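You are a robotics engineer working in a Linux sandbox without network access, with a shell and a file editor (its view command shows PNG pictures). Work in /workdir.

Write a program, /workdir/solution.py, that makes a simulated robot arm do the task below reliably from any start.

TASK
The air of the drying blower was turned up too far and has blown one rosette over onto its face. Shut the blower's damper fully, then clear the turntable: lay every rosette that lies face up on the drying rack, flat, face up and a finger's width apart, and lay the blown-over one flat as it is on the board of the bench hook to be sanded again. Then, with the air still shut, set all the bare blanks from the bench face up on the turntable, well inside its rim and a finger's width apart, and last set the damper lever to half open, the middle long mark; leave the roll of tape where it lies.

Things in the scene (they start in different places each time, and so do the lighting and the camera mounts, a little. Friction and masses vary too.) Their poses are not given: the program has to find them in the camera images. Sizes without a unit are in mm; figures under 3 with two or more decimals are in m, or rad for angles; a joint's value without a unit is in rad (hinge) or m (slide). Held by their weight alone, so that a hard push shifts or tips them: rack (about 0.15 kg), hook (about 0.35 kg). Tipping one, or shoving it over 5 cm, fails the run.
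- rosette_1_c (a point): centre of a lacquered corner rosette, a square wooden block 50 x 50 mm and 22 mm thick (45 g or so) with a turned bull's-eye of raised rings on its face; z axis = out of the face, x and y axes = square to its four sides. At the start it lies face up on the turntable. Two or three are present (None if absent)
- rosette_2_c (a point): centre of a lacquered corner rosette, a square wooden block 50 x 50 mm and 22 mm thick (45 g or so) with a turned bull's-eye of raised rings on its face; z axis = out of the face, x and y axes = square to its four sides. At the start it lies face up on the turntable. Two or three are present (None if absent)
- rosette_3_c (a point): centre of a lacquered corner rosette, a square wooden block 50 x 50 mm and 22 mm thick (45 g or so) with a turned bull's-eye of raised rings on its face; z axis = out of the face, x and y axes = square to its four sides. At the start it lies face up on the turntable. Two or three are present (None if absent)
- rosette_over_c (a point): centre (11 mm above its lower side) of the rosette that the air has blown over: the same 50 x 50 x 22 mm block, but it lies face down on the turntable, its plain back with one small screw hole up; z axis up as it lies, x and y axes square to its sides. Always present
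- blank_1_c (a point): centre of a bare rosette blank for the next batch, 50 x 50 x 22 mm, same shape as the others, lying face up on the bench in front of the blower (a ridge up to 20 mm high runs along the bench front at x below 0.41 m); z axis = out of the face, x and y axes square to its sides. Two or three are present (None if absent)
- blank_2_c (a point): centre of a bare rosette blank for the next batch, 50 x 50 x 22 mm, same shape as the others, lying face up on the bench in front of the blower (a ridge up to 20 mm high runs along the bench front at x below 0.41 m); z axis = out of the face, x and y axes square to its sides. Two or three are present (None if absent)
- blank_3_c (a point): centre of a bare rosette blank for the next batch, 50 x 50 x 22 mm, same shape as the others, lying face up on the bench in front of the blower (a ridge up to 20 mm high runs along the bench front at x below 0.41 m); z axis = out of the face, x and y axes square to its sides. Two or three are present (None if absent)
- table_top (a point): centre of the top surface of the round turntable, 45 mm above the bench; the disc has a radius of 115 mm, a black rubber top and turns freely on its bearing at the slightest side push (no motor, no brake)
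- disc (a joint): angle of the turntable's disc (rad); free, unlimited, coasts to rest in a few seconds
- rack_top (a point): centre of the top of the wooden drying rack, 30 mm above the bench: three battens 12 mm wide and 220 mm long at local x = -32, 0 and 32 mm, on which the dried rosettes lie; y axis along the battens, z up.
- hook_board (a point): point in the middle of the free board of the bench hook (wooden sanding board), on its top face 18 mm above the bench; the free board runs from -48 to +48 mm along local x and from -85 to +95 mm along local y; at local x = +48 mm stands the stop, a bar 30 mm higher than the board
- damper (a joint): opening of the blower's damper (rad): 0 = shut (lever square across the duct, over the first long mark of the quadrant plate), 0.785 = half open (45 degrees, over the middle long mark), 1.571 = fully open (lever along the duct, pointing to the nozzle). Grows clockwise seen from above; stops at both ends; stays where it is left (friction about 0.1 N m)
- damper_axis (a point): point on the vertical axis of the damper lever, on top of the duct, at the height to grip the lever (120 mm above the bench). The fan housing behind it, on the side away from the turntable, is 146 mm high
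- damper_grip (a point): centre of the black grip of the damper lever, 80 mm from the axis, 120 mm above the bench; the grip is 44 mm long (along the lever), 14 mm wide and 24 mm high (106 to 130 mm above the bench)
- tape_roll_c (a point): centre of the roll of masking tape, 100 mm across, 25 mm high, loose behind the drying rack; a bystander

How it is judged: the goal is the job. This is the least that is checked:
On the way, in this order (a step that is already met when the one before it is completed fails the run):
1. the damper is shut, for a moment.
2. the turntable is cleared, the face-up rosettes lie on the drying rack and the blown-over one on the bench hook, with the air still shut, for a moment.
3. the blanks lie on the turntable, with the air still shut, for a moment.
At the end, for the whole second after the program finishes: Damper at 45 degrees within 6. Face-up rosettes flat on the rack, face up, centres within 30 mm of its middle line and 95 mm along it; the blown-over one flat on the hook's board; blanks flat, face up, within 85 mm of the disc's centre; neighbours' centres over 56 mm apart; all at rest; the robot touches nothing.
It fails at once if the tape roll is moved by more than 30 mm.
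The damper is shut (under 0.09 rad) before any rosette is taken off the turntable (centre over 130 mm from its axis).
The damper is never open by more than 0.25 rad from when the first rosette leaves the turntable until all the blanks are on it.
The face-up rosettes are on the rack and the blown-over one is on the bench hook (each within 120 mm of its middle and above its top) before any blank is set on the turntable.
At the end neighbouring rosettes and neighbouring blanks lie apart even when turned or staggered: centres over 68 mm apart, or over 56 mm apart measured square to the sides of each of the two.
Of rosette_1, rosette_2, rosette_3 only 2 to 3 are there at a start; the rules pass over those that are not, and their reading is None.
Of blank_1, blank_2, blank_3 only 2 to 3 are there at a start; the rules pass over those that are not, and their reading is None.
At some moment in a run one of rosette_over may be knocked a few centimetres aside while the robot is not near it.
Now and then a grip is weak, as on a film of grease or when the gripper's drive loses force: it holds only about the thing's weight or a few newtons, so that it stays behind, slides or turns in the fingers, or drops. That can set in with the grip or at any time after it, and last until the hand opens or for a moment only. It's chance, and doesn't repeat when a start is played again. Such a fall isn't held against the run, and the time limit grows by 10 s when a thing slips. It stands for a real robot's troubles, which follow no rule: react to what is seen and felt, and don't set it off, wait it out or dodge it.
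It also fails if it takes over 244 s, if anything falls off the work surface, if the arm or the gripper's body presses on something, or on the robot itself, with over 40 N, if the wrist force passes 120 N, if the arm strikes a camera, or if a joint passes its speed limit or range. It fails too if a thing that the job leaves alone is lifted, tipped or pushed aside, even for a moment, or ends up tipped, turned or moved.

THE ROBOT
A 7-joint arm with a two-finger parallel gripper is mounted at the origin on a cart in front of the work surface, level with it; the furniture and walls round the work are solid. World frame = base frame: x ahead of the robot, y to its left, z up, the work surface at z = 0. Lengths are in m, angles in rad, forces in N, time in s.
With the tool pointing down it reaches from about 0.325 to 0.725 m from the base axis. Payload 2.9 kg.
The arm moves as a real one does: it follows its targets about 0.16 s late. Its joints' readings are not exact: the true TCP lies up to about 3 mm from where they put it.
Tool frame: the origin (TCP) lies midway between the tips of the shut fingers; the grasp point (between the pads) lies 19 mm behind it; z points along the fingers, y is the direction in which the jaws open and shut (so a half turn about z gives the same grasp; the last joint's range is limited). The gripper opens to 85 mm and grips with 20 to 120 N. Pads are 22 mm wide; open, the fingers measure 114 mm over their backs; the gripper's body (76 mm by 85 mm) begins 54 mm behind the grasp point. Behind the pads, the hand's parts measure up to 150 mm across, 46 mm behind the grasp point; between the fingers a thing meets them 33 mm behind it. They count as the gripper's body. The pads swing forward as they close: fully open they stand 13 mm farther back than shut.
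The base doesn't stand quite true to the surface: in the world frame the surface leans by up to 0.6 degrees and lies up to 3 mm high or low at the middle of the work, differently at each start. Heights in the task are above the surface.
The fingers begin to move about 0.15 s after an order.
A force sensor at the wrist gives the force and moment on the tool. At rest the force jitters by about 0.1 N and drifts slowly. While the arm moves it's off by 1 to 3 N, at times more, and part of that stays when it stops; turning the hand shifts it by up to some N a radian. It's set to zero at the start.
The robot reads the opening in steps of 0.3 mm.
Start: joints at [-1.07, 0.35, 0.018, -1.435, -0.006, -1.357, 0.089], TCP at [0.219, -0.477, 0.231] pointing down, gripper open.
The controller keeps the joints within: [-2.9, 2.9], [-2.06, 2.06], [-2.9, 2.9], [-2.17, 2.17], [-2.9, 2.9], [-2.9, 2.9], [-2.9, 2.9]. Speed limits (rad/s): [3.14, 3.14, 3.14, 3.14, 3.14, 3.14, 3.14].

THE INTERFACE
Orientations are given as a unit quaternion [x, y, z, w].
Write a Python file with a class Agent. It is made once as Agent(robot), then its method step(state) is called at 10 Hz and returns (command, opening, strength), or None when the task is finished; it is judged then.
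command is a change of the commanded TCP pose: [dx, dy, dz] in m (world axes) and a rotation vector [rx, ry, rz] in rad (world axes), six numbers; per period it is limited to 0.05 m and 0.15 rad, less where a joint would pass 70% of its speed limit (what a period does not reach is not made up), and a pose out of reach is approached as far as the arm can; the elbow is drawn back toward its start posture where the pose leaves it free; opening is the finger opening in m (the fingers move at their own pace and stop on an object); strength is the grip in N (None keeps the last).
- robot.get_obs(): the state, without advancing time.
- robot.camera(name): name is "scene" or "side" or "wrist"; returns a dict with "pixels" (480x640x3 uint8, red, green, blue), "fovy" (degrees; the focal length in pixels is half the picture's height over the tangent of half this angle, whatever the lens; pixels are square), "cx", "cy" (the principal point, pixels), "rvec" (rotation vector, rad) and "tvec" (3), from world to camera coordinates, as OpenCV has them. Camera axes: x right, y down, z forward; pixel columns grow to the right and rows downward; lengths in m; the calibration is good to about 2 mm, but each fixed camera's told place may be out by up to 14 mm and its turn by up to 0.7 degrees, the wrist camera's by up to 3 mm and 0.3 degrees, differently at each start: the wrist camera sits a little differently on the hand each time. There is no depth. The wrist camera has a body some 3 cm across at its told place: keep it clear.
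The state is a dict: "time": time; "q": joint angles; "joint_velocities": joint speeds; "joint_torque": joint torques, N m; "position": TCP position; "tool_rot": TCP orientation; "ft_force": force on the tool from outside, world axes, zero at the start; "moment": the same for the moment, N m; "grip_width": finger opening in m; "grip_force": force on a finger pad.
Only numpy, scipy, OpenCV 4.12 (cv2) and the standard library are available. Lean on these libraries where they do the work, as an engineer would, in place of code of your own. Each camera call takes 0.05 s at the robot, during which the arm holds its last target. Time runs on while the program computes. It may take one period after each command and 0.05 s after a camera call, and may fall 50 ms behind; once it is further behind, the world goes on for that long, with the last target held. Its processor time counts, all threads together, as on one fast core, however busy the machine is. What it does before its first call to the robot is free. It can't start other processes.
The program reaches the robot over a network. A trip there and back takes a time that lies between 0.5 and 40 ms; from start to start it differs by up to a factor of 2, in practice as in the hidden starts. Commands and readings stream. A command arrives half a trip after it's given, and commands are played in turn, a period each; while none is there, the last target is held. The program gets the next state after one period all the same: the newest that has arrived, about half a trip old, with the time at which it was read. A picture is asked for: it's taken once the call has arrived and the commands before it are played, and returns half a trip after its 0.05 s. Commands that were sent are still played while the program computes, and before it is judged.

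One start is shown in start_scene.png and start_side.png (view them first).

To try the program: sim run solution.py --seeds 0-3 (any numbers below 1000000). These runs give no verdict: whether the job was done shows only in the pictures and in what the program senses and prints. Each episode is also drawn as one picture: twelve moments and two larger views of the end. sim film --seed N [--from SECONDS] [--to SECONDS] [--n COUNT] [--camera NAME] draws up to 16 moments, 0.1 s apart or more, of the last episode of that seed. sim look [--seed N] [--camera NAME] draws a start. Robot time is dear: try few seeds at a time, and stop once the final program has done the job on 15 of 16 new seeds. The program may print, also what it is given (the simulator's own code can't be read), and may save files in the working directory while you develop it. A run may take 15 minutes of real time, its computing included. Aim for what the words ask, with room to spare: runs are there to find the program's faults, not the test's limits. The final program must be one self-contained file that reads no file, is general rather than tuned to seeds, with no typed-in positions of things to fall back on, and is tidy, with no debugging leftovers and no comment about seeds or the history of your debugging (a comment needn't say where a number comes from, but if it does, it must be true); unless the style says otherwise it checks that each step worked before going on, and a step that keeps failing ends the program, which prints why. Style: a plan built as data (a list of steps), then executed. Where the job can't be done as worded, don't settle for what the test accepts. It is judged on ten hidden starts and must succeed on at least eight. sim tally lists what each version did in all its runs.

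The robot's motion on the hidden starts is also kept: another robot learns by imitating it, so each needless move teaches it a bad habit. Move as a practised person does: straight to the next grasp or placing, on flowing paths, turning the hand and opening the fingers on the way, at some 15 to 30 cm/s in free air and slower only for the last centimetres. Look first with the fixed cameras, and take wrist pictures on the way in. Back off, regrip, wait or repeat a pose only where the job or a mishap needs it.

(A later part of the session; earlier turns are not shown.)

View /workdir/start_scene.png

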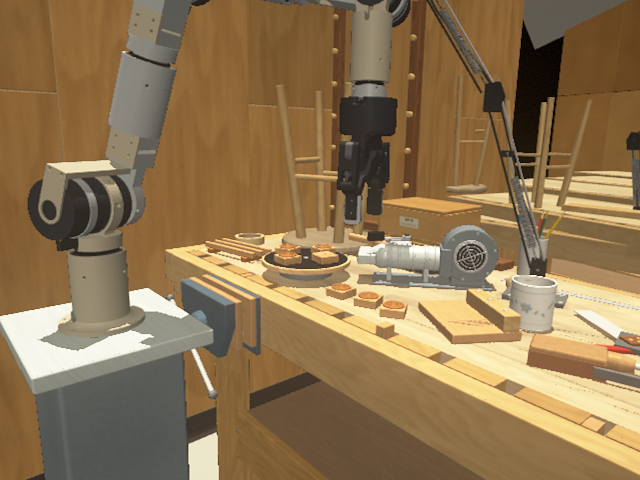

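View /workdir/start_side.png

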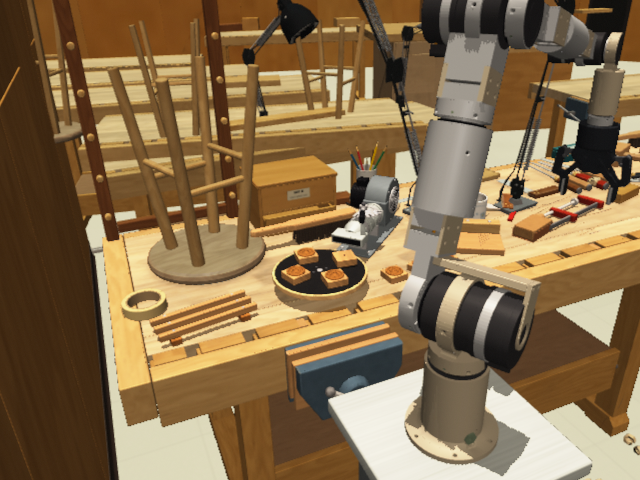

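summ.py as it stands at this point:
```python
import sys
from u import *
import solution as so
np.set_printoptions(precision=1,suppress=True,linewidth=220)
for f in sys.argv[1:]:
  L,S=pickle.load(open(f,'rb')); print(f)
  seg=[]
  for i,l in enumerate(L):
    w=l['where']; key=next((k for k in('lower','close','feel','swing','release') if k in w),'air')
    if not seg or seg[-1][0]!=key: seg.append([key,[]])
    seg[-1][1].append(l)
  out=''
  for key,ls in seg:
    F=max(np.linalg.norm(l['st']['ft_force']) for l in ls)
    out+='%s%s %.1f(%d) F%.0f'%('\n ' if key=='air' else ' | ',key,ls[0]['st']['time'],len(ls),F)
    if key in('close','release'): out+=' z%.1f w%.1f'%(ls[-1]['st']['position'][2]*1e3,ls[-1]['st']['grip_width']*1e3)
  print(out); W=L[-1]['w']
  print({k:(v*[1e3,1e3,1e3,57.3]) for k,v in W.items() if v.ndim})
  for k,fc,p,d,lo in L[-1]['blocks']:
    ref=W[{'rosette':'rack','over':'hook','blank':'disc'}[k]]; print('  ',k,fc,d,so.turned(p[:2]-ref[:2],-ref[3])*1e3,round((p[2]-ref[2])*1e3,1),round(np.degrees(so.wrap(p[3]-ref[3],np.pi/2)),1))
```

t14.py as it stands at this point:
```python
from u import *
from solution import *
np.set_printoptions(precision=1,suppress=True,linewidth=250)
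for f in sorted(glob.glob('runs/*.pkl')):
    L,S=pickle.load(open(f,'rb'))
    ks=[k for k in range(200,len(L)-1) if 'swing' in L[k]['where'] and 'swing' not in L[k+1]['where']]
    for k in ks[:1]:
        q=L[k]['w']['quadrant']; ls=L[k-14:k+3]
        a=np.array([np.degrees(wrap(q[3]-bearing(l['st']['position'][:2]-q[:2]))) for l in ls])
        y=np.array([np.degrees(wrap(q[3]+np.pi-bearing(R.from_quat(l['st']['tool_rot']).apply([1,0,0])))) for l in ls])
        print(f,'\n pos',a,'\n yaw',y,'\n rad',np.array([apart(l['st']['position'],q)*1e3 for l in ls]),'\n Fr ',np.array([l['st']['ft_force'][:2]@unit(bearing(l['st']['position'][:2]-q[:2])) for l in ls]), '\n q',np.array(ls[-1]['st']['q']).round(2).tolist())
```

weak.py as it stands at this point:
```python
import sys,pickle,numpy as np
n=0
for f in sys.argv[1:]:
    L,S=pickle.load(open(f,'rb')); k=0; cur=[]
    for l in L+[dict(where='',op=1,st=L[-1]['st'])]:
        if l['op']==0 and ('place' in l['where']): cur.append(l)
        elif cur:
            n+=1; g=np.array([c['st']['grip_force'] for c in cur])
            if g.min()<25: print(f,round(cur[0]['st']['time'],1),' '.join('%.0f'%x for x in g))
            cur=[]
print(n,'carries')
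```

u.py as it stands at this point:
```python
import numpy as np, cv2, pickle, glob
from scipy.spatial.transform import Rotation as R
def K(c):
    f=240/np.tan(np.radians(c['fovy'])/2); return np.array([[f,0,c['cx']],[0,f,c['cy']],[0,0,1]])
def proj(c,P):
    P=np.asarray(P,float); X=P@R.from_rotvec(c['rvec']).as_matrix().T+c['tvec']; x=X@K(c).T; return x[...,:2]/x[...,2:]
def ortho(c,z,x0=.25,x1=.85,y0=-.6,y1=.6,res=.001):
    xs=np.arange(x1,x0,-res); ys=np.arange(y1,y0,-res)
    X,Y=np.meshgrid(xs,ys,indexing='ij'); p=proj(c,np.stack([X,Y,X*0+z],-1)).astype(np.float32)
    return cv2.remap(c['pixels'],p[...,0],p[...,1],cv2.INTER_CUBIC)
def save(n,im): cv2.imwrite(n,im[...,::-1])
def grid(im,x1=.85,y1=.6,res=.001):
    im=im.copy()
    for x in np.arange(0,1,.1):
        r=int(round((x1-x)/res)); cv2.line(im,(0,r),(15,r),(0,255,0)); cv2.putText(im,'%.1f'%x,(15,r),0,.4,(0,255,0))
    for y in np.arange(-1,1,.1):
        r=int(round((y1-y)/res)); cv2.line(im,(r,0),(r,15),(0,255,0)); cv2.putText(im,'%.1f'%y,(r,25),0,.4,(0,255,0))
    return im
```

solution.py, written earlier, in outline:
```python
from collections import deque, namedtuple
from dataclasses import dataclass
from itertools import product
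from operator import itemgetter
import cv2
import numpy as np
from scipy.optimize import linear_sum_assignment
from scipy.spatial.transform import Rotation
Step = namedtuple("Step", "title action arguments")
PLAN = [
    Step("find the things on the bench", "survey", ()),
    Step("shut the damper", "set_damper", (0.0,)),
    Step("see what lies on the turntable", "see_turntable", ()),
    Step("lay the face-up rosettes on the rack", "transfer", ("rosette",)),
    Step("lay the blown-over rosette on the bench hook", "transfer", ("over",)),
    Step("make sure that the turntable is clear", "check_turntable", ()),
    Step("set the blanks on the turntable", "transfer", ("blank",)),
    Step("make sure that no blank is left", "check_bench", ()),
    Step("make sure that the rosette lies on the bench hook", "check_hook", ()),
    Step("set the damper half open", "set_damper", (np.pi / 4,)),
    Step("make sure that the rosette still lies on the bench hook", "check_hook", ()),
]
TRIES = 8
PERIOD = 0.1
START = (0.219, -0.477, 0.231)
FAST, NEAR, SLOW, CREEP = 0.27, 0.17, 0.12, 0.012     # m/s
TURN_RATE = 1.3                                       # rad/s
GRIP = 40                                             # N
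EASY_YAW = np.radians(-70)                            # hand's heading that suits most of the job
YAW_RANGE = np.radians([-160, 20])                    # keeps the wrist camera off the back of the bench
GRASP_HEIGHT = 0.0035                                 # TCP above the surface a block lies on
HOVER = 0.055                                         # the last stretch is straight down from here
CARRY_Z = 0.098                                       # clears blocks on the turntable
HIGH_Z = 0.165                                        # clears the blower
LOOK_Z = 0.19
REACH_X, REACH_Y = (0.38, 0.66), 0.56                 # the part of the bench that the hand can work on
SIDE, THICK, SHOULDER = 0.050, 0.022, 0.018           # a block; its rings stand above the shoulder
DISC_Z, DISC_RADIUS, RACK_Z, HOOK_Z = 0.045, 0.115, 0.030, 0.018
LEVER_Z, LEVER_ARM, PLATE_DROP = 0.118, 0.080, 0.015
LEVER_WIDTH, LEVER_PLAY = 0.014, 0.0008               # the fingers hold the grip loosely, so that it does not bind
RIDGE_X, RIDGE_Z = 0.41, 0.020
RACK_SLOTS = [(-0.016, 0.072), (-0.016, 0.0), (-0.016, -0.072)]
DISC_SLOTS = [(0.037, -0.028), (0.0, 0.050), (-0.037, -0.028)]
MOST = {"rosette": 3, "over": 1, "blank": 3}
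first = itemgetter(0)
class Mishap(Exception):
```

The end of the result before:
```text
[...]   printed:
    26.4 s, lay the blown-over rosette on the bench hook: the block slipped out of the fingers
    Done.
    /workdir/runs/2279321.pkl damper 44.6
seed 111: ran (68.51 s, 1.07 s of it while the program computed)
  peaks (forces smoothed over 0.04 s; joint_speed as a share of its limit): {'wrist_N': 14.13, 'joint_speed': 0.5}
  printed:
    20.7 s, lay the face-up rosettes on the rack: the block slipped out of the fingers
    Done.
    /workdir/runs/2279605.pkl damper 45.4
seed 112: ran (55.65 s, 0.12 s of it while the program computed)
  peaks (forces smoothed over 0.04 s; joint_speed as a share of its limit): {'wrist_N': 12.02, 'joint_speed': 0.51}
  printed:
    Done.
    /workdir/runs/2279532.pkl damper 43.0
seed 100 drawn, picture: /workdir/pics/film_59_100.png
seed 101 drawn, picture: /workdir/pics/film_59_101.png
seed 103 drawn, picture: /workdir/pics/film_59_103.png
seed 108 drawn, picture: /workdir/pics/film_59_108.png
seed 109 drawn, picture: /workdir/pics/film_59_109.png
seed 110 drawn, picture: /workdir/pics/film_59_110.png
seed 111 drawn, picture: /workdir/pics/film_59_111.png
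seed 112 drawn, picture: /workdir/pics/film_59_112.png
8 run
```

```bash
cd /workdir && python3 summ.py runs/*.pkl | grep -v '^ air' ; python3 summ.py runs/2277518.pkl runs/2277871.pkl; python3 t14.py | grep -v ' q '
```

View /workdir/pics/film_59_101.png

```text
runs/2277518.pkl

{'disc': array([509.7,  27.1,  43.8,   0. ]), 'rack': array([485.5, 304.2,  28.1,  10.3]), 'hook': array([ 535.2, -448.2,   15.2,  -29.9]), 'quadrant': array([ 659.8, -178.2,  100.2,  215.1]), 'lever': array([ 659.8, -178.2,  115.2,  170.5])}
   blank up True [48.7 -8. ] -0.0 -7.3
   blank up True [-32.6 -34.9] -0.5 -6.2
   over down True [23.9  1.2] 0.0 -0.1
   rosette up True [-16.4 -72.1] 0.6 -0.6
   rosette up True [-16.5  -0.5] 0.7 -0.0
   rosette up True [-16.8  71.3] 0.6 -0.4
runs/2277652.pkl

{'disc': array([518.9,   5.6,  40.6,  -0. ]), 'rack': array([482.2, 309.8,  23.5,  10.5]), 'hook': array([ 542.6, -435.8,   13.8,  -41.5]), 'quadrant': array([ 683.6, -193.4,   97.8,  217.5]), 'lever': array([ 683.6, -193.4,  112.8,  172.9])}
   blank up True [39.7 26. ] -0.3 34.6
   blank up True [ -3.4 -48.9] -0.3 35.2
   blank up True [-45.7  11.9] -0.3 34.8
   rosette up True [-18.3  -0.7] 1.3 -0.4
   rosette up True [-18.4  72. ] 1.0 -0.1
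   over down True [11.8  4.1] -2.4 0.4
runs/2277871.pkl

{'disc': array([485.4,  28.5,  41.5,  -0. ]), 'rack': array([485. , 345.2,  24. ,   6.8]), 'hook': array([ 547. , -436.1,   15.7,  -41.7]), 'quadrant': array([ 660. , -168.5,  100.4,  219.5]), 'lever': array([ 660. , -168.5,  115.4,  174.1])}
   blank up True [-45.5  10.6] -0.6 37.6
   blank up True [39.1 28.4] -0.3 36.7
   blank up True [ -0.4 -48.5] -0.2 36.9
   rosette up True [-17.   -1.3] 0.1 -0.1
   rosette up True [-17.1 -73.9] 0.3 -0.4
   over down True [12.4  4.2] -1.3 -0.0
   rosette up True [-17.9  71.7] -0.4 -0.2
runs/2278113.pkl

{'disc': array([493.2,  14.3,  42.7,   0. ]), 'rack': array([468.8, 324.3,  28.4,   3.7]), 'hook': array([ 536.5, -440.9,   17.3,  -41.8]), 'quadrant': array([ 661.7, -186.5,  100.8,  219.6]), 'lever': array([ 661.7, -186.5,  115.8,  175.8])}
   blank up True [41.8 24.8] 0.9 32.7
   blank up True [ -3.1 -48.9] 1.2 33.0
   blank up True [-45.2  16.5] 1.5 32.6
   rosette up True [-16.8   0.7] 0.7 1.0
   rosette up True [-17.   72.3] -0.3 0.3
   rosette up True [-16.8 -69.5] 0.7 0.9
   over down True [10.6  4.3] 0.3 0.5
runs/2278732.pkl

{'disc': array([517.7,  16.1,  45.4,   0. ]), 'rack': array([457.8, 319.8,  29.3,   4. ]), 'hook': array([ 542.8, -444.1,   20.5,  -36.6]), 'quadrant': array([ 670.8, -192.6,  105.1,  214.7]), 'lever': array([ 670.8, -192.6,  120.1,  171.7])}
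   blank up True [-24.9 -43.5] 0.3 9.8
   blank up True [45.6  6.4] -0.3 9.5
   over down True [10.8 -0. ] -1.6 0.2
   rosette up True [-19.8  71.2] -2.1 -0.2
   rosette up True [-19.2  -0.8] -1.3 -0.3
runs/2279321.pkl

{'disc': array([517.8,  37. ,  44.4,  -0. ]), 'rack': array([469.6, 351.8,  27.5,  10.7]), 'hook': array([ 526.6, -429.8,   16. ,  -37.3]), 'quadrant': array([ 683. , -167.1,  102.4,  216.5]), 'lever': array([ 683. , -167.1,  117.4,  171.9])}
   blank up True [ -1.1 -47.5] -0.2 36.8
   blank up True [39.6 28.4] 0.2 37.0
   blank up True [-44.9  10.3] -0.1 38.0
   rosette up True [-16.   -1.9] 1.1 -0.8
   rosette up True [-15.8  70.2] 0.8 -0.8
   over down True [23.9 -8.9] -0.0 2.3
runs/2279532.pkl

{'disc': array([508.8,  21.2,  37.2,  -0. ]), 'rack': array([475.6, 341.4,  23. ,   5.3]), 'hook': array([ 528.3, -448. ,   16.7,  -37.7]), 'quadrant': array([ 679.1, -173.6,  100.4,  220.8]), 'lever': array([ 679.1, -173.6,  115.4,  177.8])}
   blank up True [-25.3 -38.4] 4.3 8.3
   blank up True [46.9  4.3] 3.6 7.8
   over down True [ 9.7 -0.7] 0.5 -0.2
   rosette up True [-18.   70.1] 0.0 0.4
   rosette up True [-19.2   0.1] 0.9 0.2
runs/2279605.pkl

{'disc': array([496.3,  -0. ,  45.6,  -0. ]), 'rack': array([456. , 332.9,  30. ,   8.8]), 'hook': array([ 535.8, -424.2,   17.8,  -35.2]), 'quadrant': array([ 664.3, -191.1,  103.5,  219.3]), 'lever': array([ 664.3, -191.1,  118.5,  173.9])}
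   blank up True [  0.3 -49.4] -0.1 39.0
   blank up True [39.3 27.9] -0.5 38.0
   rosette up True [-18.3  72.3] -1.0 0.6
   rosette up True [-17.8 -73. ] -0.7 1.2
   rosette up True [-17.4  -0.2] -0.6 1.0
   over down True [10.4  3.1] 0.0 0.2
runs/2277518.pkl

 air 0.0(26) F2 | lower 3.2(10) F2 | close 4.2(5) F1 z107.6 w16.3 | swing 4.7(19) F2 | feel 6.6(8) F4 | release 7.4(3) F12 z108.2 w16.0
 air 7.7(25) F2 | lower 10.5(10) F1 | close 11.5(5) F7 z48.3 w49.0
 air 12.0(17) F9 | lower 13.8(9) F2 | feel 14.7(3) F1 | release 15.0(3) F7 z33.9 w49.6
 air 15.3(23) F3 | lower 17.9(10) F2 | close 18.9(5) F12 z47.6 w49.0
 air 19.4(18) F8 | lower 21.2(9) F1 | feel 22.1(4) F1 | release 22.5(3) F12 z33.7 w49.6
 air 22.8(20) F2 | lower 25.0(10) F2 | close 26.0(5) F8 z48.0 w49.0
 air 26.5(16) F7 | lower 28.1(9) F1 | feel 29.0(1) F1 | release 29.1(3) F13 z37.1 w49.6
 air 29.4(15) F2 | lower 31.1(10) F1 | close 32.1(5) F9 z48.2 w49.0
 air 32.6(26) F6 | lower 35.3(9) F2 | feel 36.2(6) F1 | release 36.8(3) F8 z18.2 w49.6
 air 37.1(18) F2 | lower 39.2(10) F1 | close 40.2(5) F5 z0.8 w49.0
 air 40.7(18) F14 | lower 42.5(9) F1 | feel 43.4(6) F1 | release 44.0(3) F16 z46.9 w49.6
 air 44.3(12) F1 | lower 45.7(10) F2 | close 46.7(5) F5 z1.1 w49.0
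 air 47.2(18) F9 | lower 49.1(9) F1 | feel 50.0(5) F1 | release 50.5(3) F9 z47.5 w49.6
 air 50.8(46) F4 | lower 56.2(10) F2 | close 57.2(5) F1 z110.3 w16.3 | swing 57.7(15) F3 | release 59.2(3) F2 z110.3 w16.0
 air 59.5(9) F1
{'disc': array([509.7,  27.1,  43.8,   0. ]), 'rack': array([485.5, 304.2,  28.1,  10.3]), 'hook': array([ 535.2, -448.2,   15.2,  -29.9]), 'quadrant': array([ 659.8, -178.2,  100.2,  215.1]), 'lever': array([ 659.8, -178.2,  115.2,  170.5])}
   blank up True [48.7 -8. ] -0.0 -7.3
   blank up True [-32.6 -34.9] -0.5 -6.2
   over down True [23.9  1.2] 0.0 -0.1
   rosette up True [-16.4 -72.1] 0.6 -0.6
   rosette up True [-16.5  -0.5] 0.7 -0.0
   rosette up True [-16.8  71.3] 0.6 -0.4
runs/2277871.pkl

 air 0.0(25) F3 | lower 3.1(10) F1 | close 4.1(5) F1 z107.6 w15.7 | swing 4.6(22) F3 | feel 6.8(6) F3 | release 7.4(3) F9 z108.2 w18.1
 air 7.7(25) F1 | lower 10.4(10) F1 | close 11.4(5) F7 z45.3 w49.0
 air 11.9(21) F10 | lower 14.1(9) F1 | feel 15.0(4) F1 | release 15.4(3) F6 z28.0 w51.4
 air 15.7(22) F3 | lower 18.1(10) F1 | close 19.1(5) F7 z45.9 w49.0
 air 19.6(18) F9 | lower 21.4(9) F2 | feel 22.3(4) F1 | release 22.7(3) F8 z28.2 w51.4
 air 23.0(21) F2 | lower 25.2(10) F1 | close 26.2(5) F6 z45.9 w49.0
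 air 26.7(18) F10 | lower 28.5(9) F1 | feel 29.4(4) F1 | release 29.8(3) F12 z28.7 w51.4
 air 30.1(16) F1 | lower 31.9(10) F1 | close 32.9(5) F5 z45.5 w49.0
 air 33.4(26) F9 | lower 36.1(9) F2 | feel 37.0(2) F1 | release 37.2(3) F8 z23.4 w51.1
 air 37.5(15) F2 | lower 39.2(10) F1 | close 40.2(5) F2 z0.7 w49.0
 air 40.7(20) F2 | lower 42.7(9) F1 | feel 43.6(7) F1 | release 44.3(3) F2 z41.4 w52.3
 air 44.6(13) F4 | lower 46.1(10) F3 | close 47.1(5) F5 z0.4 w49.0
 air 47.6(20) F7 | lower 49.7(9) F2 | feel 50.6(5) F1 | release 51.1(3) F9 z44.6 w51.4
 air 51.4(18) F2 | lower 53.3(10) F1 | close 54.3(5) F6 z0.3 w49.0
 air 54.8(21) F6 | lower 57.0(9) F1 | feel 57.9(6) F1 | release 58.5(3) F16 z43.6 w51.4
 air 58.8(28) F2 | lower 62.5(10) F1 | close 63.5(5) F2 z18.0 w49.0
 air 64.0(10) F6 | lower 65.0(9) F1 | feel 65.9(6) F1 | release 66.5(3) F6 z18.0 w51.4
 air 66.8(19) F2 | lower 68.8(10) F2 | close 69.8(5) F1 z108.5 w15.7 | swing 70.3(20) F3 | release 72.3(3) F2 z109.6 w18.1
 air 72.6(9) F1
{'disc': array([485.4,  28.5,  41.5,  -0. ]), 'rack': array([485. , 345.2,  24. ,   6.8]), 'hook': array([ 547. , -436.1,   15.7,  -41.7]), 'quadrant': array([ 660. , -168.5,  100.4,  219.5]), 'lever': array([ 660. , -168.5,  115.4,  174.1])}
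   blank up True [-45.5  10.6] -0.6 37.6
   blank up True [39.1 28.4] -0.3 36.7
   blank up True [ -0.4 -48.5] -0.2 36.9
   rosette up True [-17.   -1.3] 0.1 -0.1
   rosette up True [-17.1 -73.9] 0.3 -0.4
   over down True [12.4  4.2] -1.3 -0.0
   rosette up True [-17.9  71.7] -0.4 -0.2
runs/2277518.pkl 
 pos [-0.5 -0.5 -0.5  0.3  0.7  3.5  7.8 12.1 16.7 21.6 26.3 30.9 36.3 41.5 43.9 44.8 44.8] 
 yaw [-0.4 -0.4 -0.3  0.7  2.7  5.9  9.8 14.2 18.7 23.4 28.  32.6 36.8 40.3 43.  44.7 45.6] 
 rad [84.1 83.5 82.2 80.7 79.4 80.2 80.5 80.6 80.8 80.9 80.5 79.9 78.9 78.3 78.2 78.2 78. ] 
 Fr  [0.5 1.5 0.8 0.4 0.5 0.4 1.5 0.7 2.  2.6 1.9 1.7 1.6 1.3 0.9 0.4 0.2] 
runs/2277652.pkl 
 pos [ 1.   2.3  6.  10.5 15.1 19.9 25.1 30.4 35.6 38.8 40.9 42.1 43.2 43.8 44.  44.5 45.6] 
 yaw [ 1.7  4.1  7.6 12.  16.9 21.9 27.  31.9 36.5 40.3 43.1 44.8 45.5 45.7 45.9 45.9 45.8] 
 rad [81.2 81.2 81.7 81.8 82.1 82.3 82.2 81.3 80.3 80.3 80.4 80.4 80.3 80.2 80.2 80.2 80.4] 
 Fr  [ 0.5 -1.1  0.5  0.2  1.   0.6  1.3  2.1  1.3  0.6  0.9  0.9  0.   0.1 -0.1  0.1  0.1] 
runs/2277871.pkl 
 pos [ 4.4  8.7 13.  17.3 22.1 26.7 31.5 36.1 39.  40.8 41.8 43.  43.9 44.3 44.3 45.2 46. ] 
 yaw [ 6.  10.  14.4 19.  23.6 28.3 32.8 37.  40.5 43.1 44.8 45.5 45.8 46.  46.1 46.  46. ] 
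 rad [83.1 83.2 83.2 83.2 83.3 82.9 82.  81.2 81.1 81.1 81.  80.7 80.4 80.4 80.4 80.5 80.6] 
 Fr  [0.6 1.1 1.6 2.2 1.9 2.2 3.  1.7 1.9 1.7 2.  1.2 0.9 0.9 0.7 0.9 1.5] 
runs/2278113.pkl 
 pos [ 1.4  2.7  6.5 11.2 16.1 21.5 26.8 31.7 36.  39.3 41.5 42.6 43.6 43.7 44.2 45.7 46.4] 
 yaw [ 0.9  3.3  6.8 11.2 16.  21.  26.  31.  35.7 39.6 42.3 44.1 44.9 45.4 45.6 45.5 45.4] 
 rad [80.5 80.9 81.  81.2 81.5 81.7 80.9 80.6 80.4 80.4 80.4 80.4 80.3 80.2 80.1 80.1 79.8] 
 Fr  [-0.6 -1.2  0.5  1.1  1.   1.8  1.5  1.4  1.6  0.8  1.   0.8  0.1 -0.1  0.6  1.   0.9] 
runs/2278732.pkl 
 pos [ 2.2  2.5  3.   2.4  2.6  4.   7.5 12.  16.8 21.4 26.5 31.6 36.4 41.4 43.6 44.8 45.2] 
 yaw [ 0.5  0.3  0.3  0.7  1.9  4.1  7.5 11.7 16.5 21.4 26.4 31.3 35.9 39.6 42.4 44.2 45. ] 
 rad [81.  79.6 78.9 79.5 79.3 78.3 78.6 79.  79.3 79.7 80.1 80.2 79.8 79.1 79.2 79.1 79.1] 
 Fr  [-1.2 -0.2 -0.7 -0.  -0.  -0.4 -0.1  0.8  0.9  1.1  1.1  2.3  1.3  1.4 -0.1  0.4  0. ] 
runs/2279321.pkl 
 pos [ 2.5  4.4  7.7 12.1 17.  22.1 26.7 31.2 35.3 38.5 40.5 41.6 42.6 43.2 43.6 45.  45.7] 
 yaw [ 3.7  6.   9.3 13.4 18.  22.7 27.5 32.3 36.8 40.6 43.4 45.  45.8 46.  46.1 46.1 45.9] 
 rad [81.  83.1 84.  83.9 83.9 83.9 83.5 83.1 82.9 82.7 82.7 82.6 81.9 81.2 81.  80.9 80.7] 
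 Fr  [-1.4 -0.9  1.4  1.   1.2  1.9  1.9  1.7  1.7  1.6  1.3  1.7  1.2  0.7  1.1  1.5  1.4] 
runs/2279532.pkl 
 pos [ 2.3  2.6  2.6  2.6  2.5  3.4  6.6 11.4 16.6 21.8 27.2 32.1 36.9 42.3 44.7 45.8 45.9] 
 yaw [ 0.7  0.6  0.4  0.7  1.3  3.8  7.2 11.5 16.3 21.2 26.2 31.2 35.7 40.1 42.8 43.8 44.7] 
 rad [81.2 81.1 80.7 80.8 80.7 80.1 79.9 79.7 79.2 79.  79.4 79.2 78.7 77.6 77.6 77.7 77.5] 
 Fr  [ 4.1  1.   0.9  1.2  1.7  0.6  1.5  1.8  1.7  1.2  1.9  1.4  1.6  0.3  0.4  0.1 -0.4] 
runs/2279605.pkl 
 pos [ 0.7  0.9  0.9  0.8  1.1  2.6  6.4 11.2 16.3 21.7 26.9 31.8 36.7 42.  44.5 45.7 46.1] 
 yaw [-0.3 -0.3 -0.3  0.1  1.2  3.5  6.9 11.2 16.  21.  26.  31.  35.7 40.1 43.  44.6 45.1] 
 rad [80.6 81.3 81.6 81.2 80.1 79.8 79.9 80.1 80.  80.1 80.3 80.2 79.7 78.9 78.8 78.8 78.8] 
 Fr  [ 0.1  0.2  0.2  0.1  1.   0.4  0.6  2.   2.1  1.4  1.2  1.6  1.7  2.4  0.4  0.1 -0.4]
```

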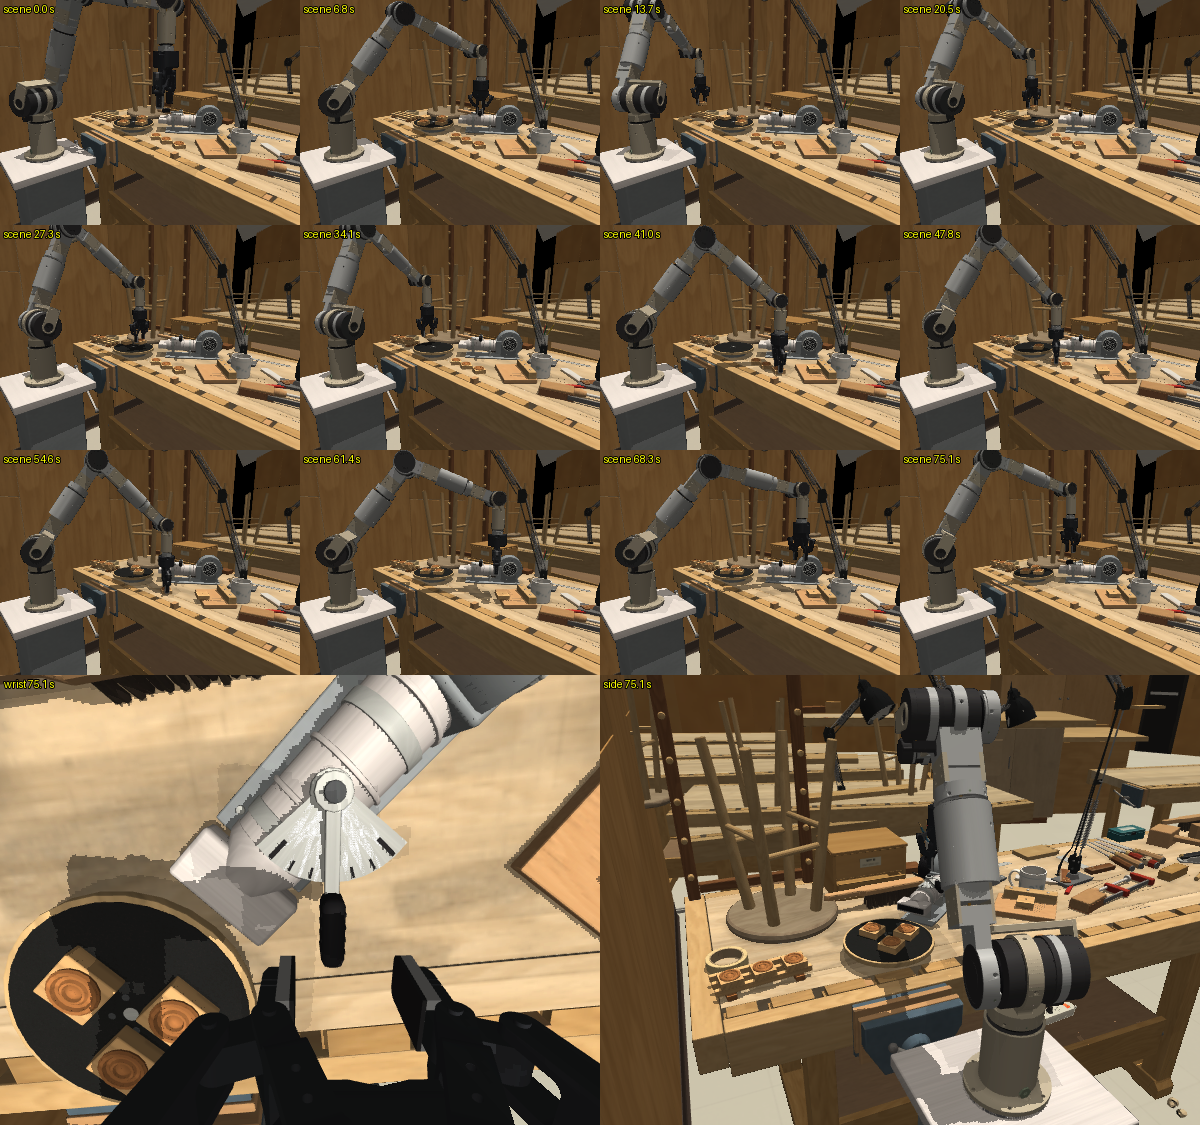

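```bash
cd /workdir && python3 weak.py runs/*.pkl runs3/*.pkl; python3 summ.py runs/2279321.pkl runs/2279605.pkl | grep '^ air'; awk 'length>120{print FILENAME": "FNR": "$0}' solution.py; cat > t15.py <<'E'
from u import *
from solution import *
np.set_printoptions(precision=1,suppress=True,linewidth=250)
for f in sorted(glob.glob('runs/*.pkl')+glob.glob('runs3/*.pkl')):
    L,S=pickle.load(open(f,'rb')); W=L[-1]['w']
    ov=[b for b in L[-1]['blocks'] if b[0]=='over'][0]
    bl=[b[2][:3]+(0,0,SHOULDER) for b in L[60]['blocks'] if b[0]=='blank']
    class Rb:
        def camera(s,n): return S[0 if n=='scene' else 1]
    A=Agent(Rb());A.step(L[0]['st']); A.see_blanks(View(S[2]))
    v=View(S[-2]); v.eye+=A.correction.get('scene',0)
    s,p=search(v,block_outline(v,'down',ov[2]),ov[2],.07,fan(ov[2][3],45,5),.002)
    print(f,'scene' in A.correction,round(s,2),turned(p[:2]-W['hook'][:2],-W['hook'][3])*1e3,turned(ov[2][:2]-W['hook'][:2],-W['hook'][3])*1e3)
E
python3 t15.py
```

```text
runs/2277518.pkl 26.5 42 42 42 42 41 41 41 41 41 41 41 41 41 41 41 41 41 41 41 41 41 41 41 41 17 4
runs/2277871.pkl 33.4 42 43 43 42 42 42 42 42 42 42 42 42 42 42 42 42 42 42 42 42 42 42 42 42 42 42 42 4 48 48 48 48 48 48 48 48 48
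runs/2277871.pkl 40.7 43 18 14 14 14 14 14 14 14 14 14 14 14 14 14 14 14 14 14 14 14 14 14 14 14 14 14 14 14 14 14 14 14 14 14 14
runs/2279321.pkl 25.8 42 20 2 2 2 0
runs/2279532.pkl 43.7 44 44 44 43 43 7 4 48 48 48 48 48 48 48 48 48 48 48 48 48 48 48 48 48 48 48 48 48 48 48 48 48 48
runs/2279605.pkl 20.1 42 20 3 3 2 0
runs/2279605.pkl 38.4 42 17 14 14 14 14 14 14 14 14 14 14 14 14 14 14 14 14 14 14 14 14 14 14 14 14 14 14 14 14 14 14 14 14 14 14 14 14 14 14 14 14
runs3/2269673.pkl 46.6 44 44 44 43 43 24 17 17 17 17 17 17 17 17 17 17 17 17 17 17 17 17 17 17 17 17 17 17 17 17 17 17 17
runs3/2270240.pkl 68.3 42 21 6 6 48 47 47 47 47 47 47 47 47 47 47 47 47 47 47 47 47 47 47
runs3/2270459.pkl 65.5 42 42 42 41 41 41 14 3 47 47 47 47 47 47 47 47 47 47 47 47 47 47 47 47 47 47 47 47 47 47 47 47 47 47 47
runs3/2270459.pkl 72.5 44 44 44 43 43 43 43 43 43 43 43 43 43 3 47 47 47 47 47 47 47 47 47 47 47 47 47 47
runs3/2271131.pkl 12.2 42 43 43 41 41 41 41 18 17 17 17 17 17 17 17 17 17 17 17 17 17 17 17 17 17 17 17 17 17 17 17 17
runs3/2271778.pkl 19.7 43 16 3 3 2 0
runs3/2271908.pkl 41.6 45 18 11 11 11 11 11 11 11 11 11 11 11 11 11 11 11 11 11 11 11 11 11 11 11 11 11 11 11 11 11 11 11 11 11 11 11 11 11 11 11 11
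runs3/2272189.pkl 48.4 45 26 21 20 20 20 20 20 20 20 20 20 20 20 20 20 20 20 20 20 20 20 20 20 20 20 20 20 20 20 20 20 20 20 20 20 20 20 20
108 carries
 air 0.0(25) F3 | lower 3.1(10) F1 | close 4.1(5) F1 z111.5 w16.0 | swing 4.6(19) F3 | feel 6.5(6) F2 | release 7.1(3) F9 z112.1 w16.9
 air 7.4(25) F3 | lower 10.2(10) F1 | close 11.2(5) F11 z48.6 w49.0
 air 11.7(21) F13 | lower 13.8(9) F1 | feel 14.7(3) F1 | release 15.0(3) F10 z33.8 w50.5
 air 15.3(22) F1 | lower 17.7(10) F2 | close 18.7(5) F6 z49.3 w49.0
 air 19.2(18) F8 | lower 21.0(9) F1 | feel 21.9(3) F1 | release 22.2(3) F11 z33.7 w50.5
 air 22.5(16) F2 | lower 24.3(10) F3 | close 25.3(5) F10 z49.0 w49.0
 air 25.8(6) F9 | release 26.4(5) F2 z97.4 w31.8
 air 26.9(10) F2 | lower 28.4(10) F1 | close 29.4(5) F10 z49.1 w49.0
 air 29.9(26) F9 | lower 32.6(9) F2 | feel 33.5(4) F1 | release 33.9(3) F6 z20.5 w50.5
 air 34.2(13) F1 | lower 35.8(10) F1 | close 36.8(5) F3 z2.0 w49.0
 air 37.3(21) F5 | lower 39.4(9) F1 | feel 40.3(5) F1 | release 40.8(3) F12 z48.0 w50.5
 air 41.1(15) F1 | lower 42.8(10) F2 | close 43.8(5) F9 z2.3 w49.0
 air 44.2(23) F9 | lower 46.6(9) F1 | feel 47.5(5) F1 | release 48.0(3) F12 z48.3 w50.5
 air 48.3(15) F1 | lower 50.0(10) F2 | close 51.0(5) F12 z2.3 w49.0
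 air 51.5(19) F12 | lower 53.5(9) F1 | feel 54.4(5) F1 | release 54.9(3) F11 z47.5 w50.5
 air 55.2(18) F2 | lower 57.3(10) F2 | close 58.3(5) F1 z111.9 w16.0 | swing 58.8(18) F2 | release 60.6(3) F2 z112.1 w16.9
 air 60.9(24) F2
 air 0.0(25) F3 | lower 3.1(10) F2 | close 4.1(5) F1 z111.2 w16.0 | swing 4.6(20) F3 | feel 6.6(6) F5 | release 7.2(3) F12 z112.0 w16.9
 air 7.5(25) F2 | lower 10.2(10) F1 | close 11.2(5) F6 z50.1 w49.0
 air 11.7(27) F10 | lower 14.5(9) F2 | feel 15.4(5) F1 | release 15.9(3) F9 z33.5 w50.5
 air 16.2(22) F2 | lower 18.6(10) F2 | close 19.6(5) F8 z50.0 w49.0
 air 20.1(6) F8 | release 20.7(5) F2 z98.8 w33.3
 air 21.2(10) F1 | lower 22.5(10) F1 | close 23.5(5) F11 z49.8 w49.0
 air 24.0(18) F8 | lower 25.8(9) F1 | feel 26.7(5) F1 | release 27.2(3) F13 z33.8 w50.5
 air 27.5(22) F2 | lower 30.0(10) F1 | close 31.0(5) F12 z50.7 w49.0
 air 31.5(16) F12 | lower 33.1(9) F1 | feel 34.0(5) F1 | release 34.5(3) F14 z33.8 w50.5
 air 34.8(19) F2 | lower 36.9(10) F1 | close 37.9(5) F7 z49.7 w49.0
 air 38.4(29) F4 | lower 41.4(9) F2 | feel 42.3(4) F2 | release 42.7(3) F2 z22.1 w50.5
 air 43.0(13) F2 | lower 44.5(10) F2 | close 45.5(5) F4 z3.5 w49.0
 air 46.0(19) F5 | lower 48.0(9) F1 | feel 48.9(7) F1 | release 49.5(3) F15 z47.3 w50.5
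 air 49.9(10) F2 | lower 51.0(10) F2 | close 52.0(5) F13 z3.9 w49.0
 air 52.5(18) F9 | lower 54.4(9) F1 | feel 55.3(6) F1 | release 55.9(3) F9 z47.7 w50.5
 air 56.2(40) F2 | lower 61.0(10) F2 | close 62.0(5) F1 z112.5 w16.0 | swing 62.5(14) F3 | release 63.9(3) F1 z111.8 w16.9
 air 64.2(23) F2
solution.py: 360:         score, pose = search(view, BLOCK[face], view.slide(spot, floor + top[2]) - top, 0.0045, fan(0, 45, 5), 0.0015, 0.1)
solution.py: 678:         lever = find_lever(view, np.r_[self.blower - 0.05 * unit(to_nozzle), LEVER_Z], 0.1, fan(to_nozzle + np.pi / 4, 66, 3))
solution.py: 966:                 view, np.vstack([HOOK, SCREWS]), self.hook, 0.05, fan(self.hook[3], 10, 2), 0.002, 0.4, 260, give=0.001),
runs/2277518.pkl True 0.55 [23.7  5.7] [23.9  1.2]
runs/2277652.pkl True 0.55 [11.3 19.7] [11.8  4.1]
runs/2277871.pkl True 0.56 [11.7 17. ] [12.4  4.2]
runs/2278113.pkl True 0.51 [13.  -4.3] [10.6  4.3]
runs/2278732.pkl True 0.48 [12.8 -6. ] [10.8 -0. ]
runs/2279321.pkl True 0.4 [21.5 -5.7] [23.9 -8.9]
runs/2279532.pkl True 0.45 [22.   6.2] [ 9.7 -0.7]
runs/2279605.pkl True 0.3 [16.   2.1] [10.4  3.1]
runs3/2269673.pkl True 0.45 [24.8 33.2] [23.7 34.8]
runs3/2270070.pkl True 0.56 [ 7.  20.4] [5.9 3.5]
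runs3/2270240.pkl True 0.55 [ 3.9 13. ] [6.2 4.4]
runs3/2270459.pkl True 0.57 [-341.2  286.9] [-337.5  276.8]
runs3/2271131.pkl True 0.42 [ 2.  12.7] [3.1 3.9]
runs3/2271778.pkl True 0.32 [ 25.5 -30.9] [4.1 3.1]
runs3/2271908.pkl True 0.47 [ 2.  11.5] [3.1 2.6]
runs3/2272189.pkl True 0.48 [11.1 -0.9] [5.5 0. ]
```

```bash
cd /workdir && cat > t15.py <<'E'
from u import *
from solution import *
np.set_printoptions(precision=1,suppress=True,linewidth=250)
ims=[]
for f in sorted(glob.glob('runs/*.pkl')+glob.glob('runs3/*.pkl')):
    L,S=pickle.load(open(f,'rb')); W=L[-1]['w']
    if '2270459' in f: continue
    class Rb:
        def camera(s,n): return S[0 if n=='scene' else 1]
    A=Agent(Rb());A.step(L[0]['st']); A.see_blanks(View(S[2]))
    idx=[i for i,c in enumerate(S) if c['name']=='scene']
    for i in (idx[2],idx[-2]):
        l=[l for l in L if l['ns']<=i][-1]; ov=[b for b in l['blocks'] if b[0]=='over'][0]
        v=View(S[i]); v.eye+=A.correction.get('scene',0)
        s,p=search(v,block_outline(v,'down',ov[2]),ov[2],.07,fan(ov[2][3],45,5),.002)
        u=v.project(W['hook'][:3]).astype(int); im=cv2.resize(S[i]['pixels'][u[1]-35:u[1]+25,u[0]-50:u[0]+50],None,fx=4,fy=4,interpolation=cv2.INTER_CUBIC)
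        for q in v.project(posed(block_outline(v,'down',p),p)[0][::2]): cv2.circle(im,tuple(((q-u+(50.5,35.5))*4).astype(int)),1,(0,255,0),-1)
        cv2.putText(im,'%s %.2f'%(f[-11:-4],s),(3,15),0,.5,(255,255,255),1); ims.append(im)
save('o.png',np.vstack([np.hstack(ims[i:i+5]) for i in range(0,30,5)]))
E
python3 t15.py
```

View /workdir/o.png

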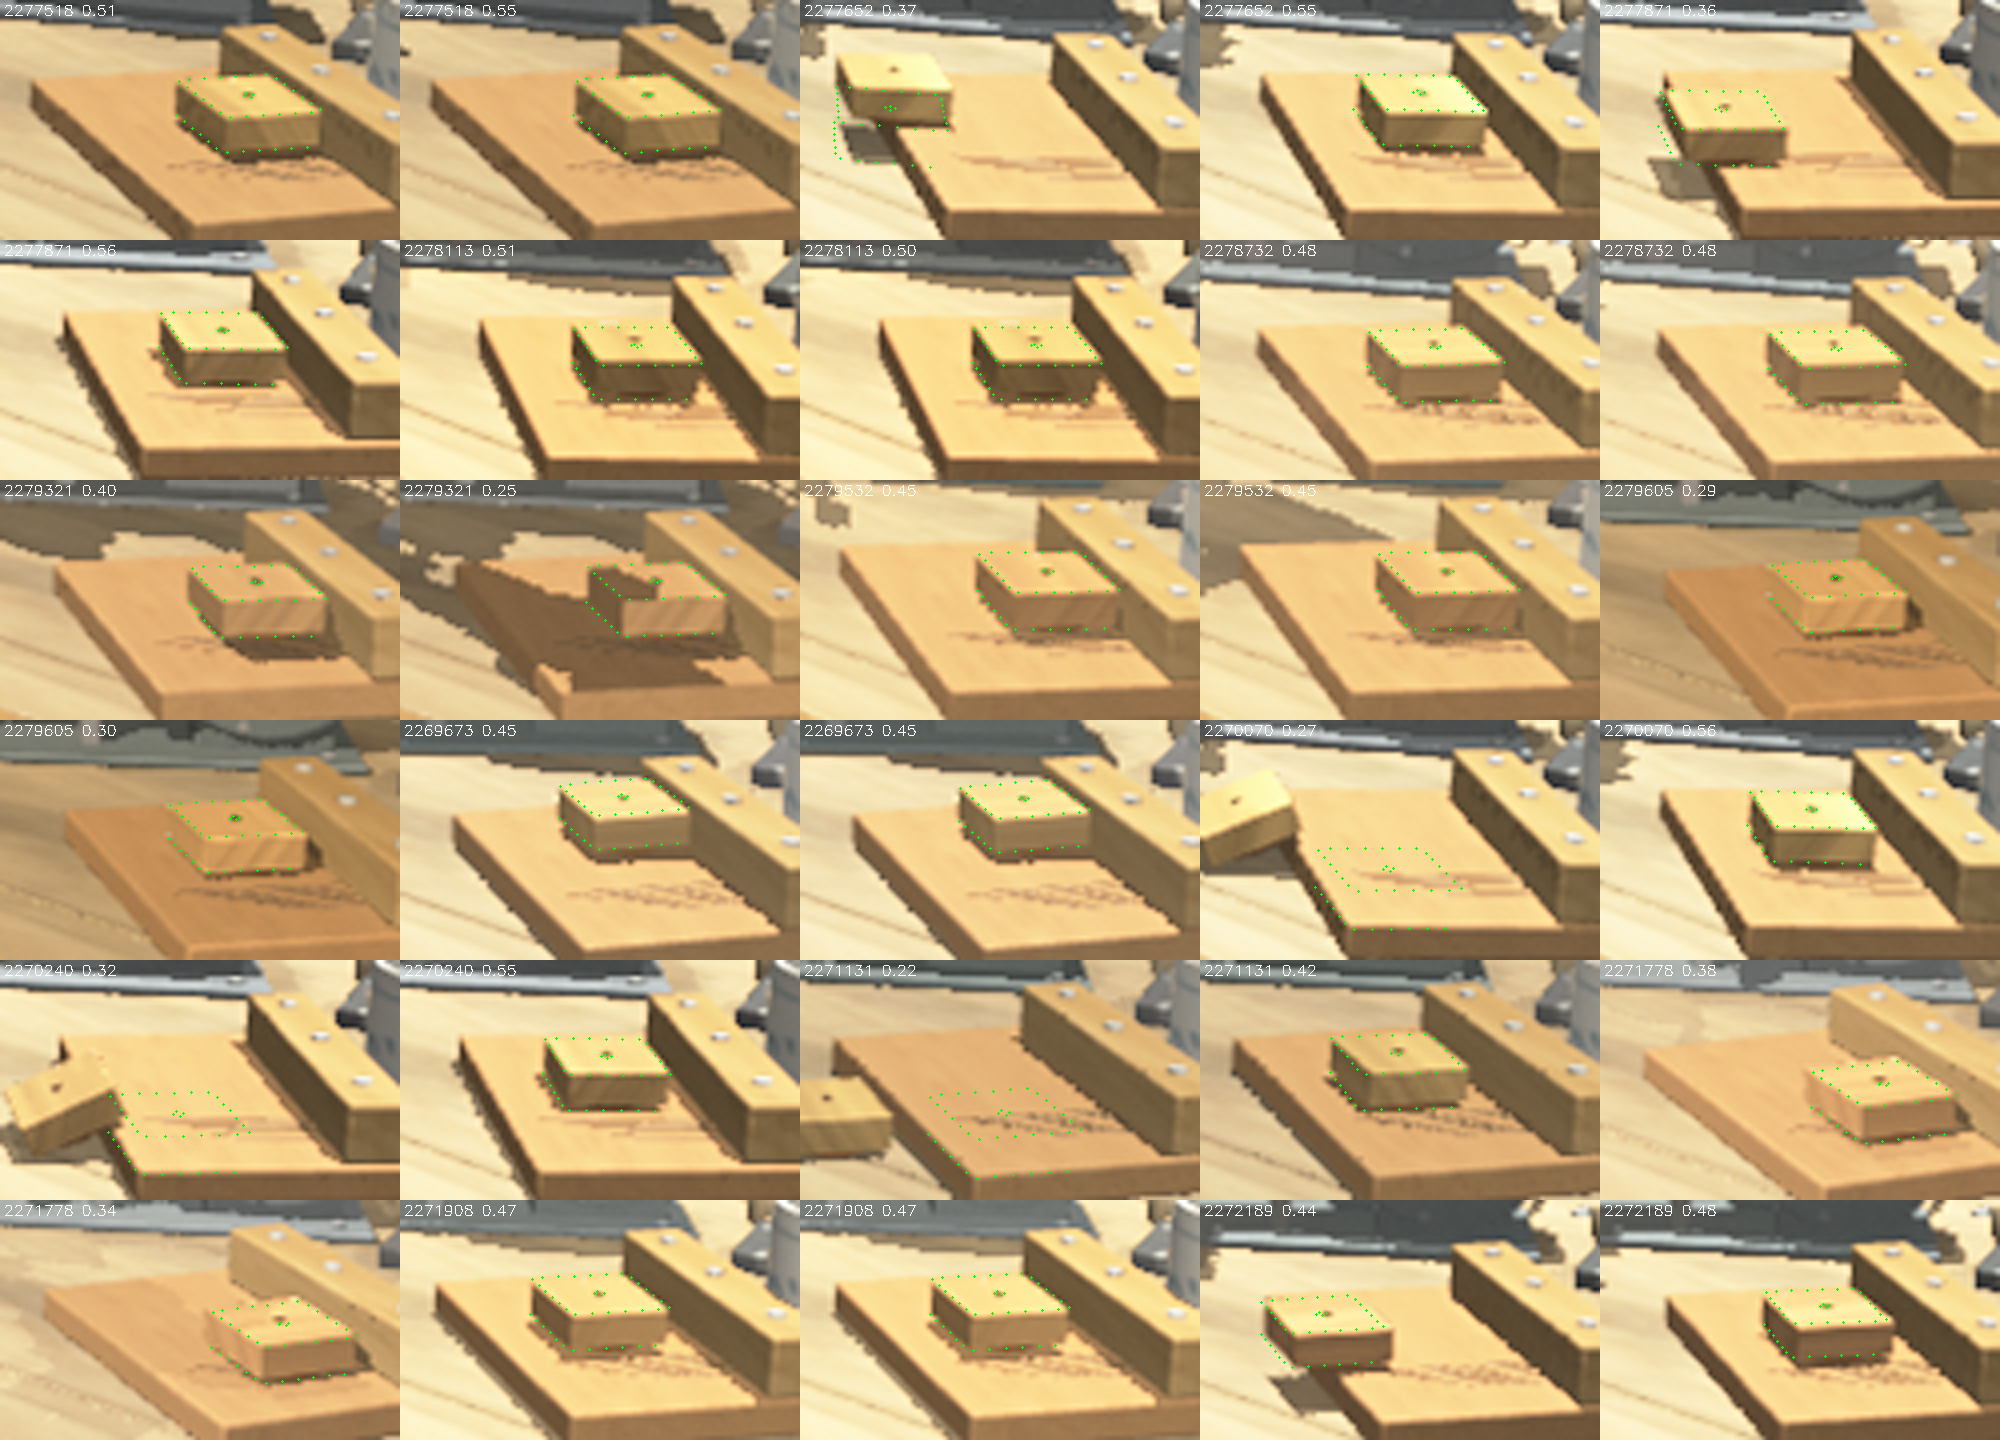

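```bash
cd /workdir && cat > t16.py <<'E'
from u import *
from solution import *
np.set_printoptions(precision=0,suppress=True,linewidth=250)
for f in sorted(glob.glob('runs/*.pkl')+glob.glob('runs3/*.pkl')+glob.glob('runs1/*.pkl')):
    L,S=pickle.load(open(f,'rb')); W=L[-1]['w']
    if '2270459' in f: continue
    class Rb:
        def camera(s,n): return S[0 if n=='scene' else 1]
    A=Agent(Rb());A.step(L[0]['st']); A.see_blanks(View(S[2]))
    idx=[i for i,c in enumerate(S) if c['name']=='scene']
    if len(idx)<4: continue
    ref=View(S[0]); ref.eye+=A.correction.get('scene',0)
    for i in (0,idx[2],idx[-2]):
        l=[l for l in L if l['ns']<=max(i,idx[2])][-1]; ov=[b for b in l['blocks'] if b[0]=='over'][0]
        v=View(S[i]); v.eye+=A.correction.get('scene',0); o=''
        ol=block_outline(v,'down',ov[2])
        s,p=search(v,ol,ov[2],.07,fan(ov[2][3],45,5),.002,.07); r=search(ref,ol,p,0,[p[3]],.002,.07)[0]
        o+='%.2f ref %.2f %s'%(s,r,turned(p[:2]-W['hook'][:2],-W['hook'][3])*1e3)
        spots=screw_holes(v,ov[2][:3]+(0,0,THICK),.07)
        fits=[search(v,block_outline(v,'down',np.r_[q[:2],ov[2][2:]]),q-(0,0,THICK),.004,fan(ov[2][3],45,5),.002,.07) for q in spots[:8]]
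        o+=' | %d '%len(spots)+' '.join('%.2f%s'%(s,turned(p[:2]-W['hook'][:2],-W['hook'][3])*1e3) for s,p in sorted(fits,key=first,reverse=True)[:2])
        print(f[-11:-4],i,o)
E
python3 t16.py
```

```text
2277518 0 0.28 ref 0.22 [-27. -60.] | 0 
2277518 26 0.66 ref -0.05 [28. 10.] | 0 
2277518 30 0.70 ref -0.05 [24.  6.] | 0 
2277652 0 0.33 ref 0.32 [-23. -63.] | 0 
2277652 25 0.49 ref -0.15 [-49.  39.] | 0 
2277652 31 0.67 ref 0.05 [13. 21.] | 0 
2277871 0 0.31 ref 0.23 [ -2. -59.] | 0 
2277871 28 0.48 ref 0.01 [-45.  -8.] | 1 0.53[-42.  -7.]
2277871 34 0.68 ref 0.01 [12. 17.] | 1 0.70[12. 17.]
2278113 0 0.35 ref 0.26 [  9. -72.] | 0 
2278113 28 0.61 ref 0.16 [15.  6.] | 0 
2278113 31 0.61 ref 0.16 [15.  6.] | 0 
2278732 0 0.29 ref 0.28 [-40.   2.] | 0 
2278732 23 0.60 ref 0.01 [13. -3.] | 0 
2278732 26 0.60 ref 0.01 [13. -6.] | 0 
2279321 0 0.25 ref 0.15 [24. 92.] | 0 
2279321 27 0.55 ref -0.04 [22. -8.] | 0 
2279321 30 0.42 ref -0.05 [22. -5.] | 0 
2279532 0 0.30 ref 0.27 [-26. -59.] | 0 
2279532 23 0.56 ref 0.02 [22.  9.] | 0 
2279532 26 0.55 ref 0.02 [22.  9.] | 0 
2279605 0 0.26 ref 0.23 [24. 59.] | 0 
2279605 28 0.47 ref 0.09 [16.  5.] | 1 0.50[17.  6.]
2279605 32 0.48 ref 0.07 [15.  2.] | 1 0.50[15.  2.]
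2252996 0 0.30 ref 0.28 [-44.   9.] | 0 
2252996 25 0.57 ref 0.06 [3. 5.] | 1 0.57[3. 5.]
2252996 28 0.60 ref 0.06 [3. 5.] | 1 0.60[3. 5.]
2253347 0 0.31 ref 0.30 [-36.   5.] | 0 
2253347 27 0.32 ref 0.05 [  7. -76.] | 0 
2253347 36 0.57 ref 0.05 [ 12. -12.] | 1 0.51[ 12. -10.]
2253525 0 0.29 ref 0.29 [-44.  24.] | 0 
2253525 28 0.55 ref 0.03 [ 2. 19.] | 1 0.56[ 2. 19.]
2253525 31 0.55 ref 0.03 [ 2. 19.] | 1 0.55[ 1. 17.]
2254779 0 0.30 ref 0.27 [-41.   1.] | 0 
2254779 24 0.65 ref 0.09 [9. 0.] | 0 
2254779 27 0.64 ref -0.03 [23. -2.] | 1 0.64[24.  7.]
2254791 0 0.30 ref 0.30 [-42.   5.] | 0 
2254791 28 0.59 ref 0.06 [7. 8.] | 0 
2254791 31 0.60 ref 0.06 [7. 8.] | 0 
2254929 0 0.30 ref 0.28 [-42.  21.] | 0 
2254929 31 0.60 ref 0.08 [ 7. 21.] | 1 0.56[ 8. 20.]
2254929 34 0.59 ref 0.08 [ 7. 21.] | 1 0.56[ 8. 20.]
2269673 0 0.30 ref 0.29 [-39.  11.] | 0 
2269673 25 0.63 ref -0.03 [28. 43.] | 0 
2269673 29 0.63 ref -0.08 [25. 33.] | 0 
2270070 0 0.33 ref 0.30 [-24. -60.] | 0 
2270070 25 0.33 ref 0.30 [-24. -60.] | 0 
2270070 43 0.67 ref 0.18 [ 8. 22.] | 0 
2270240 0 0.32 ref 0.29 [-37. -54.] | 0 
2270240 28 0.36 ref 0.21 [-26. -55.] | 0 
2270240 40 0.68 ref 0.18 [ 6. 17.] | 1 0.68[ 5. 16.]
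2271131 0 0.31 ref 0.30 [-45.  19.] | 0 
2271131 22 0.28 ref 0.25 [-29. -59.] | 0 
2271131 29 0.58 ref 0.02 [ 2. 13.] | 1 0.61[ 4. 17.]
2271778 0 0.26 ref 0.28 [-41.  23.] | 0 
2271778 28 0.55 ref 0.01 [ 23. -30.] | 0 
2271778 31 0.50 ref 0.02 [ 24. -32.] | 0 
2271908 0 0.31 ref 0.28 [-47.  13.] | 0 
2271908 25 0.59 ref 0.05 [ 3. 14.] | 0 
2271908 28 0.59 ref 0.05 [ 3. 14.] | 0 
2272189 0 0.30 ref 0.28 [-41.   2.] | 0 
2272189 25 0.57 ref 0.03 [-46.  -5.] | 1 0.55[-43.  -4.]
2272189 32 0.62 ref 0.11 [11. -1.] | 1 0.62[12. -1.]
```

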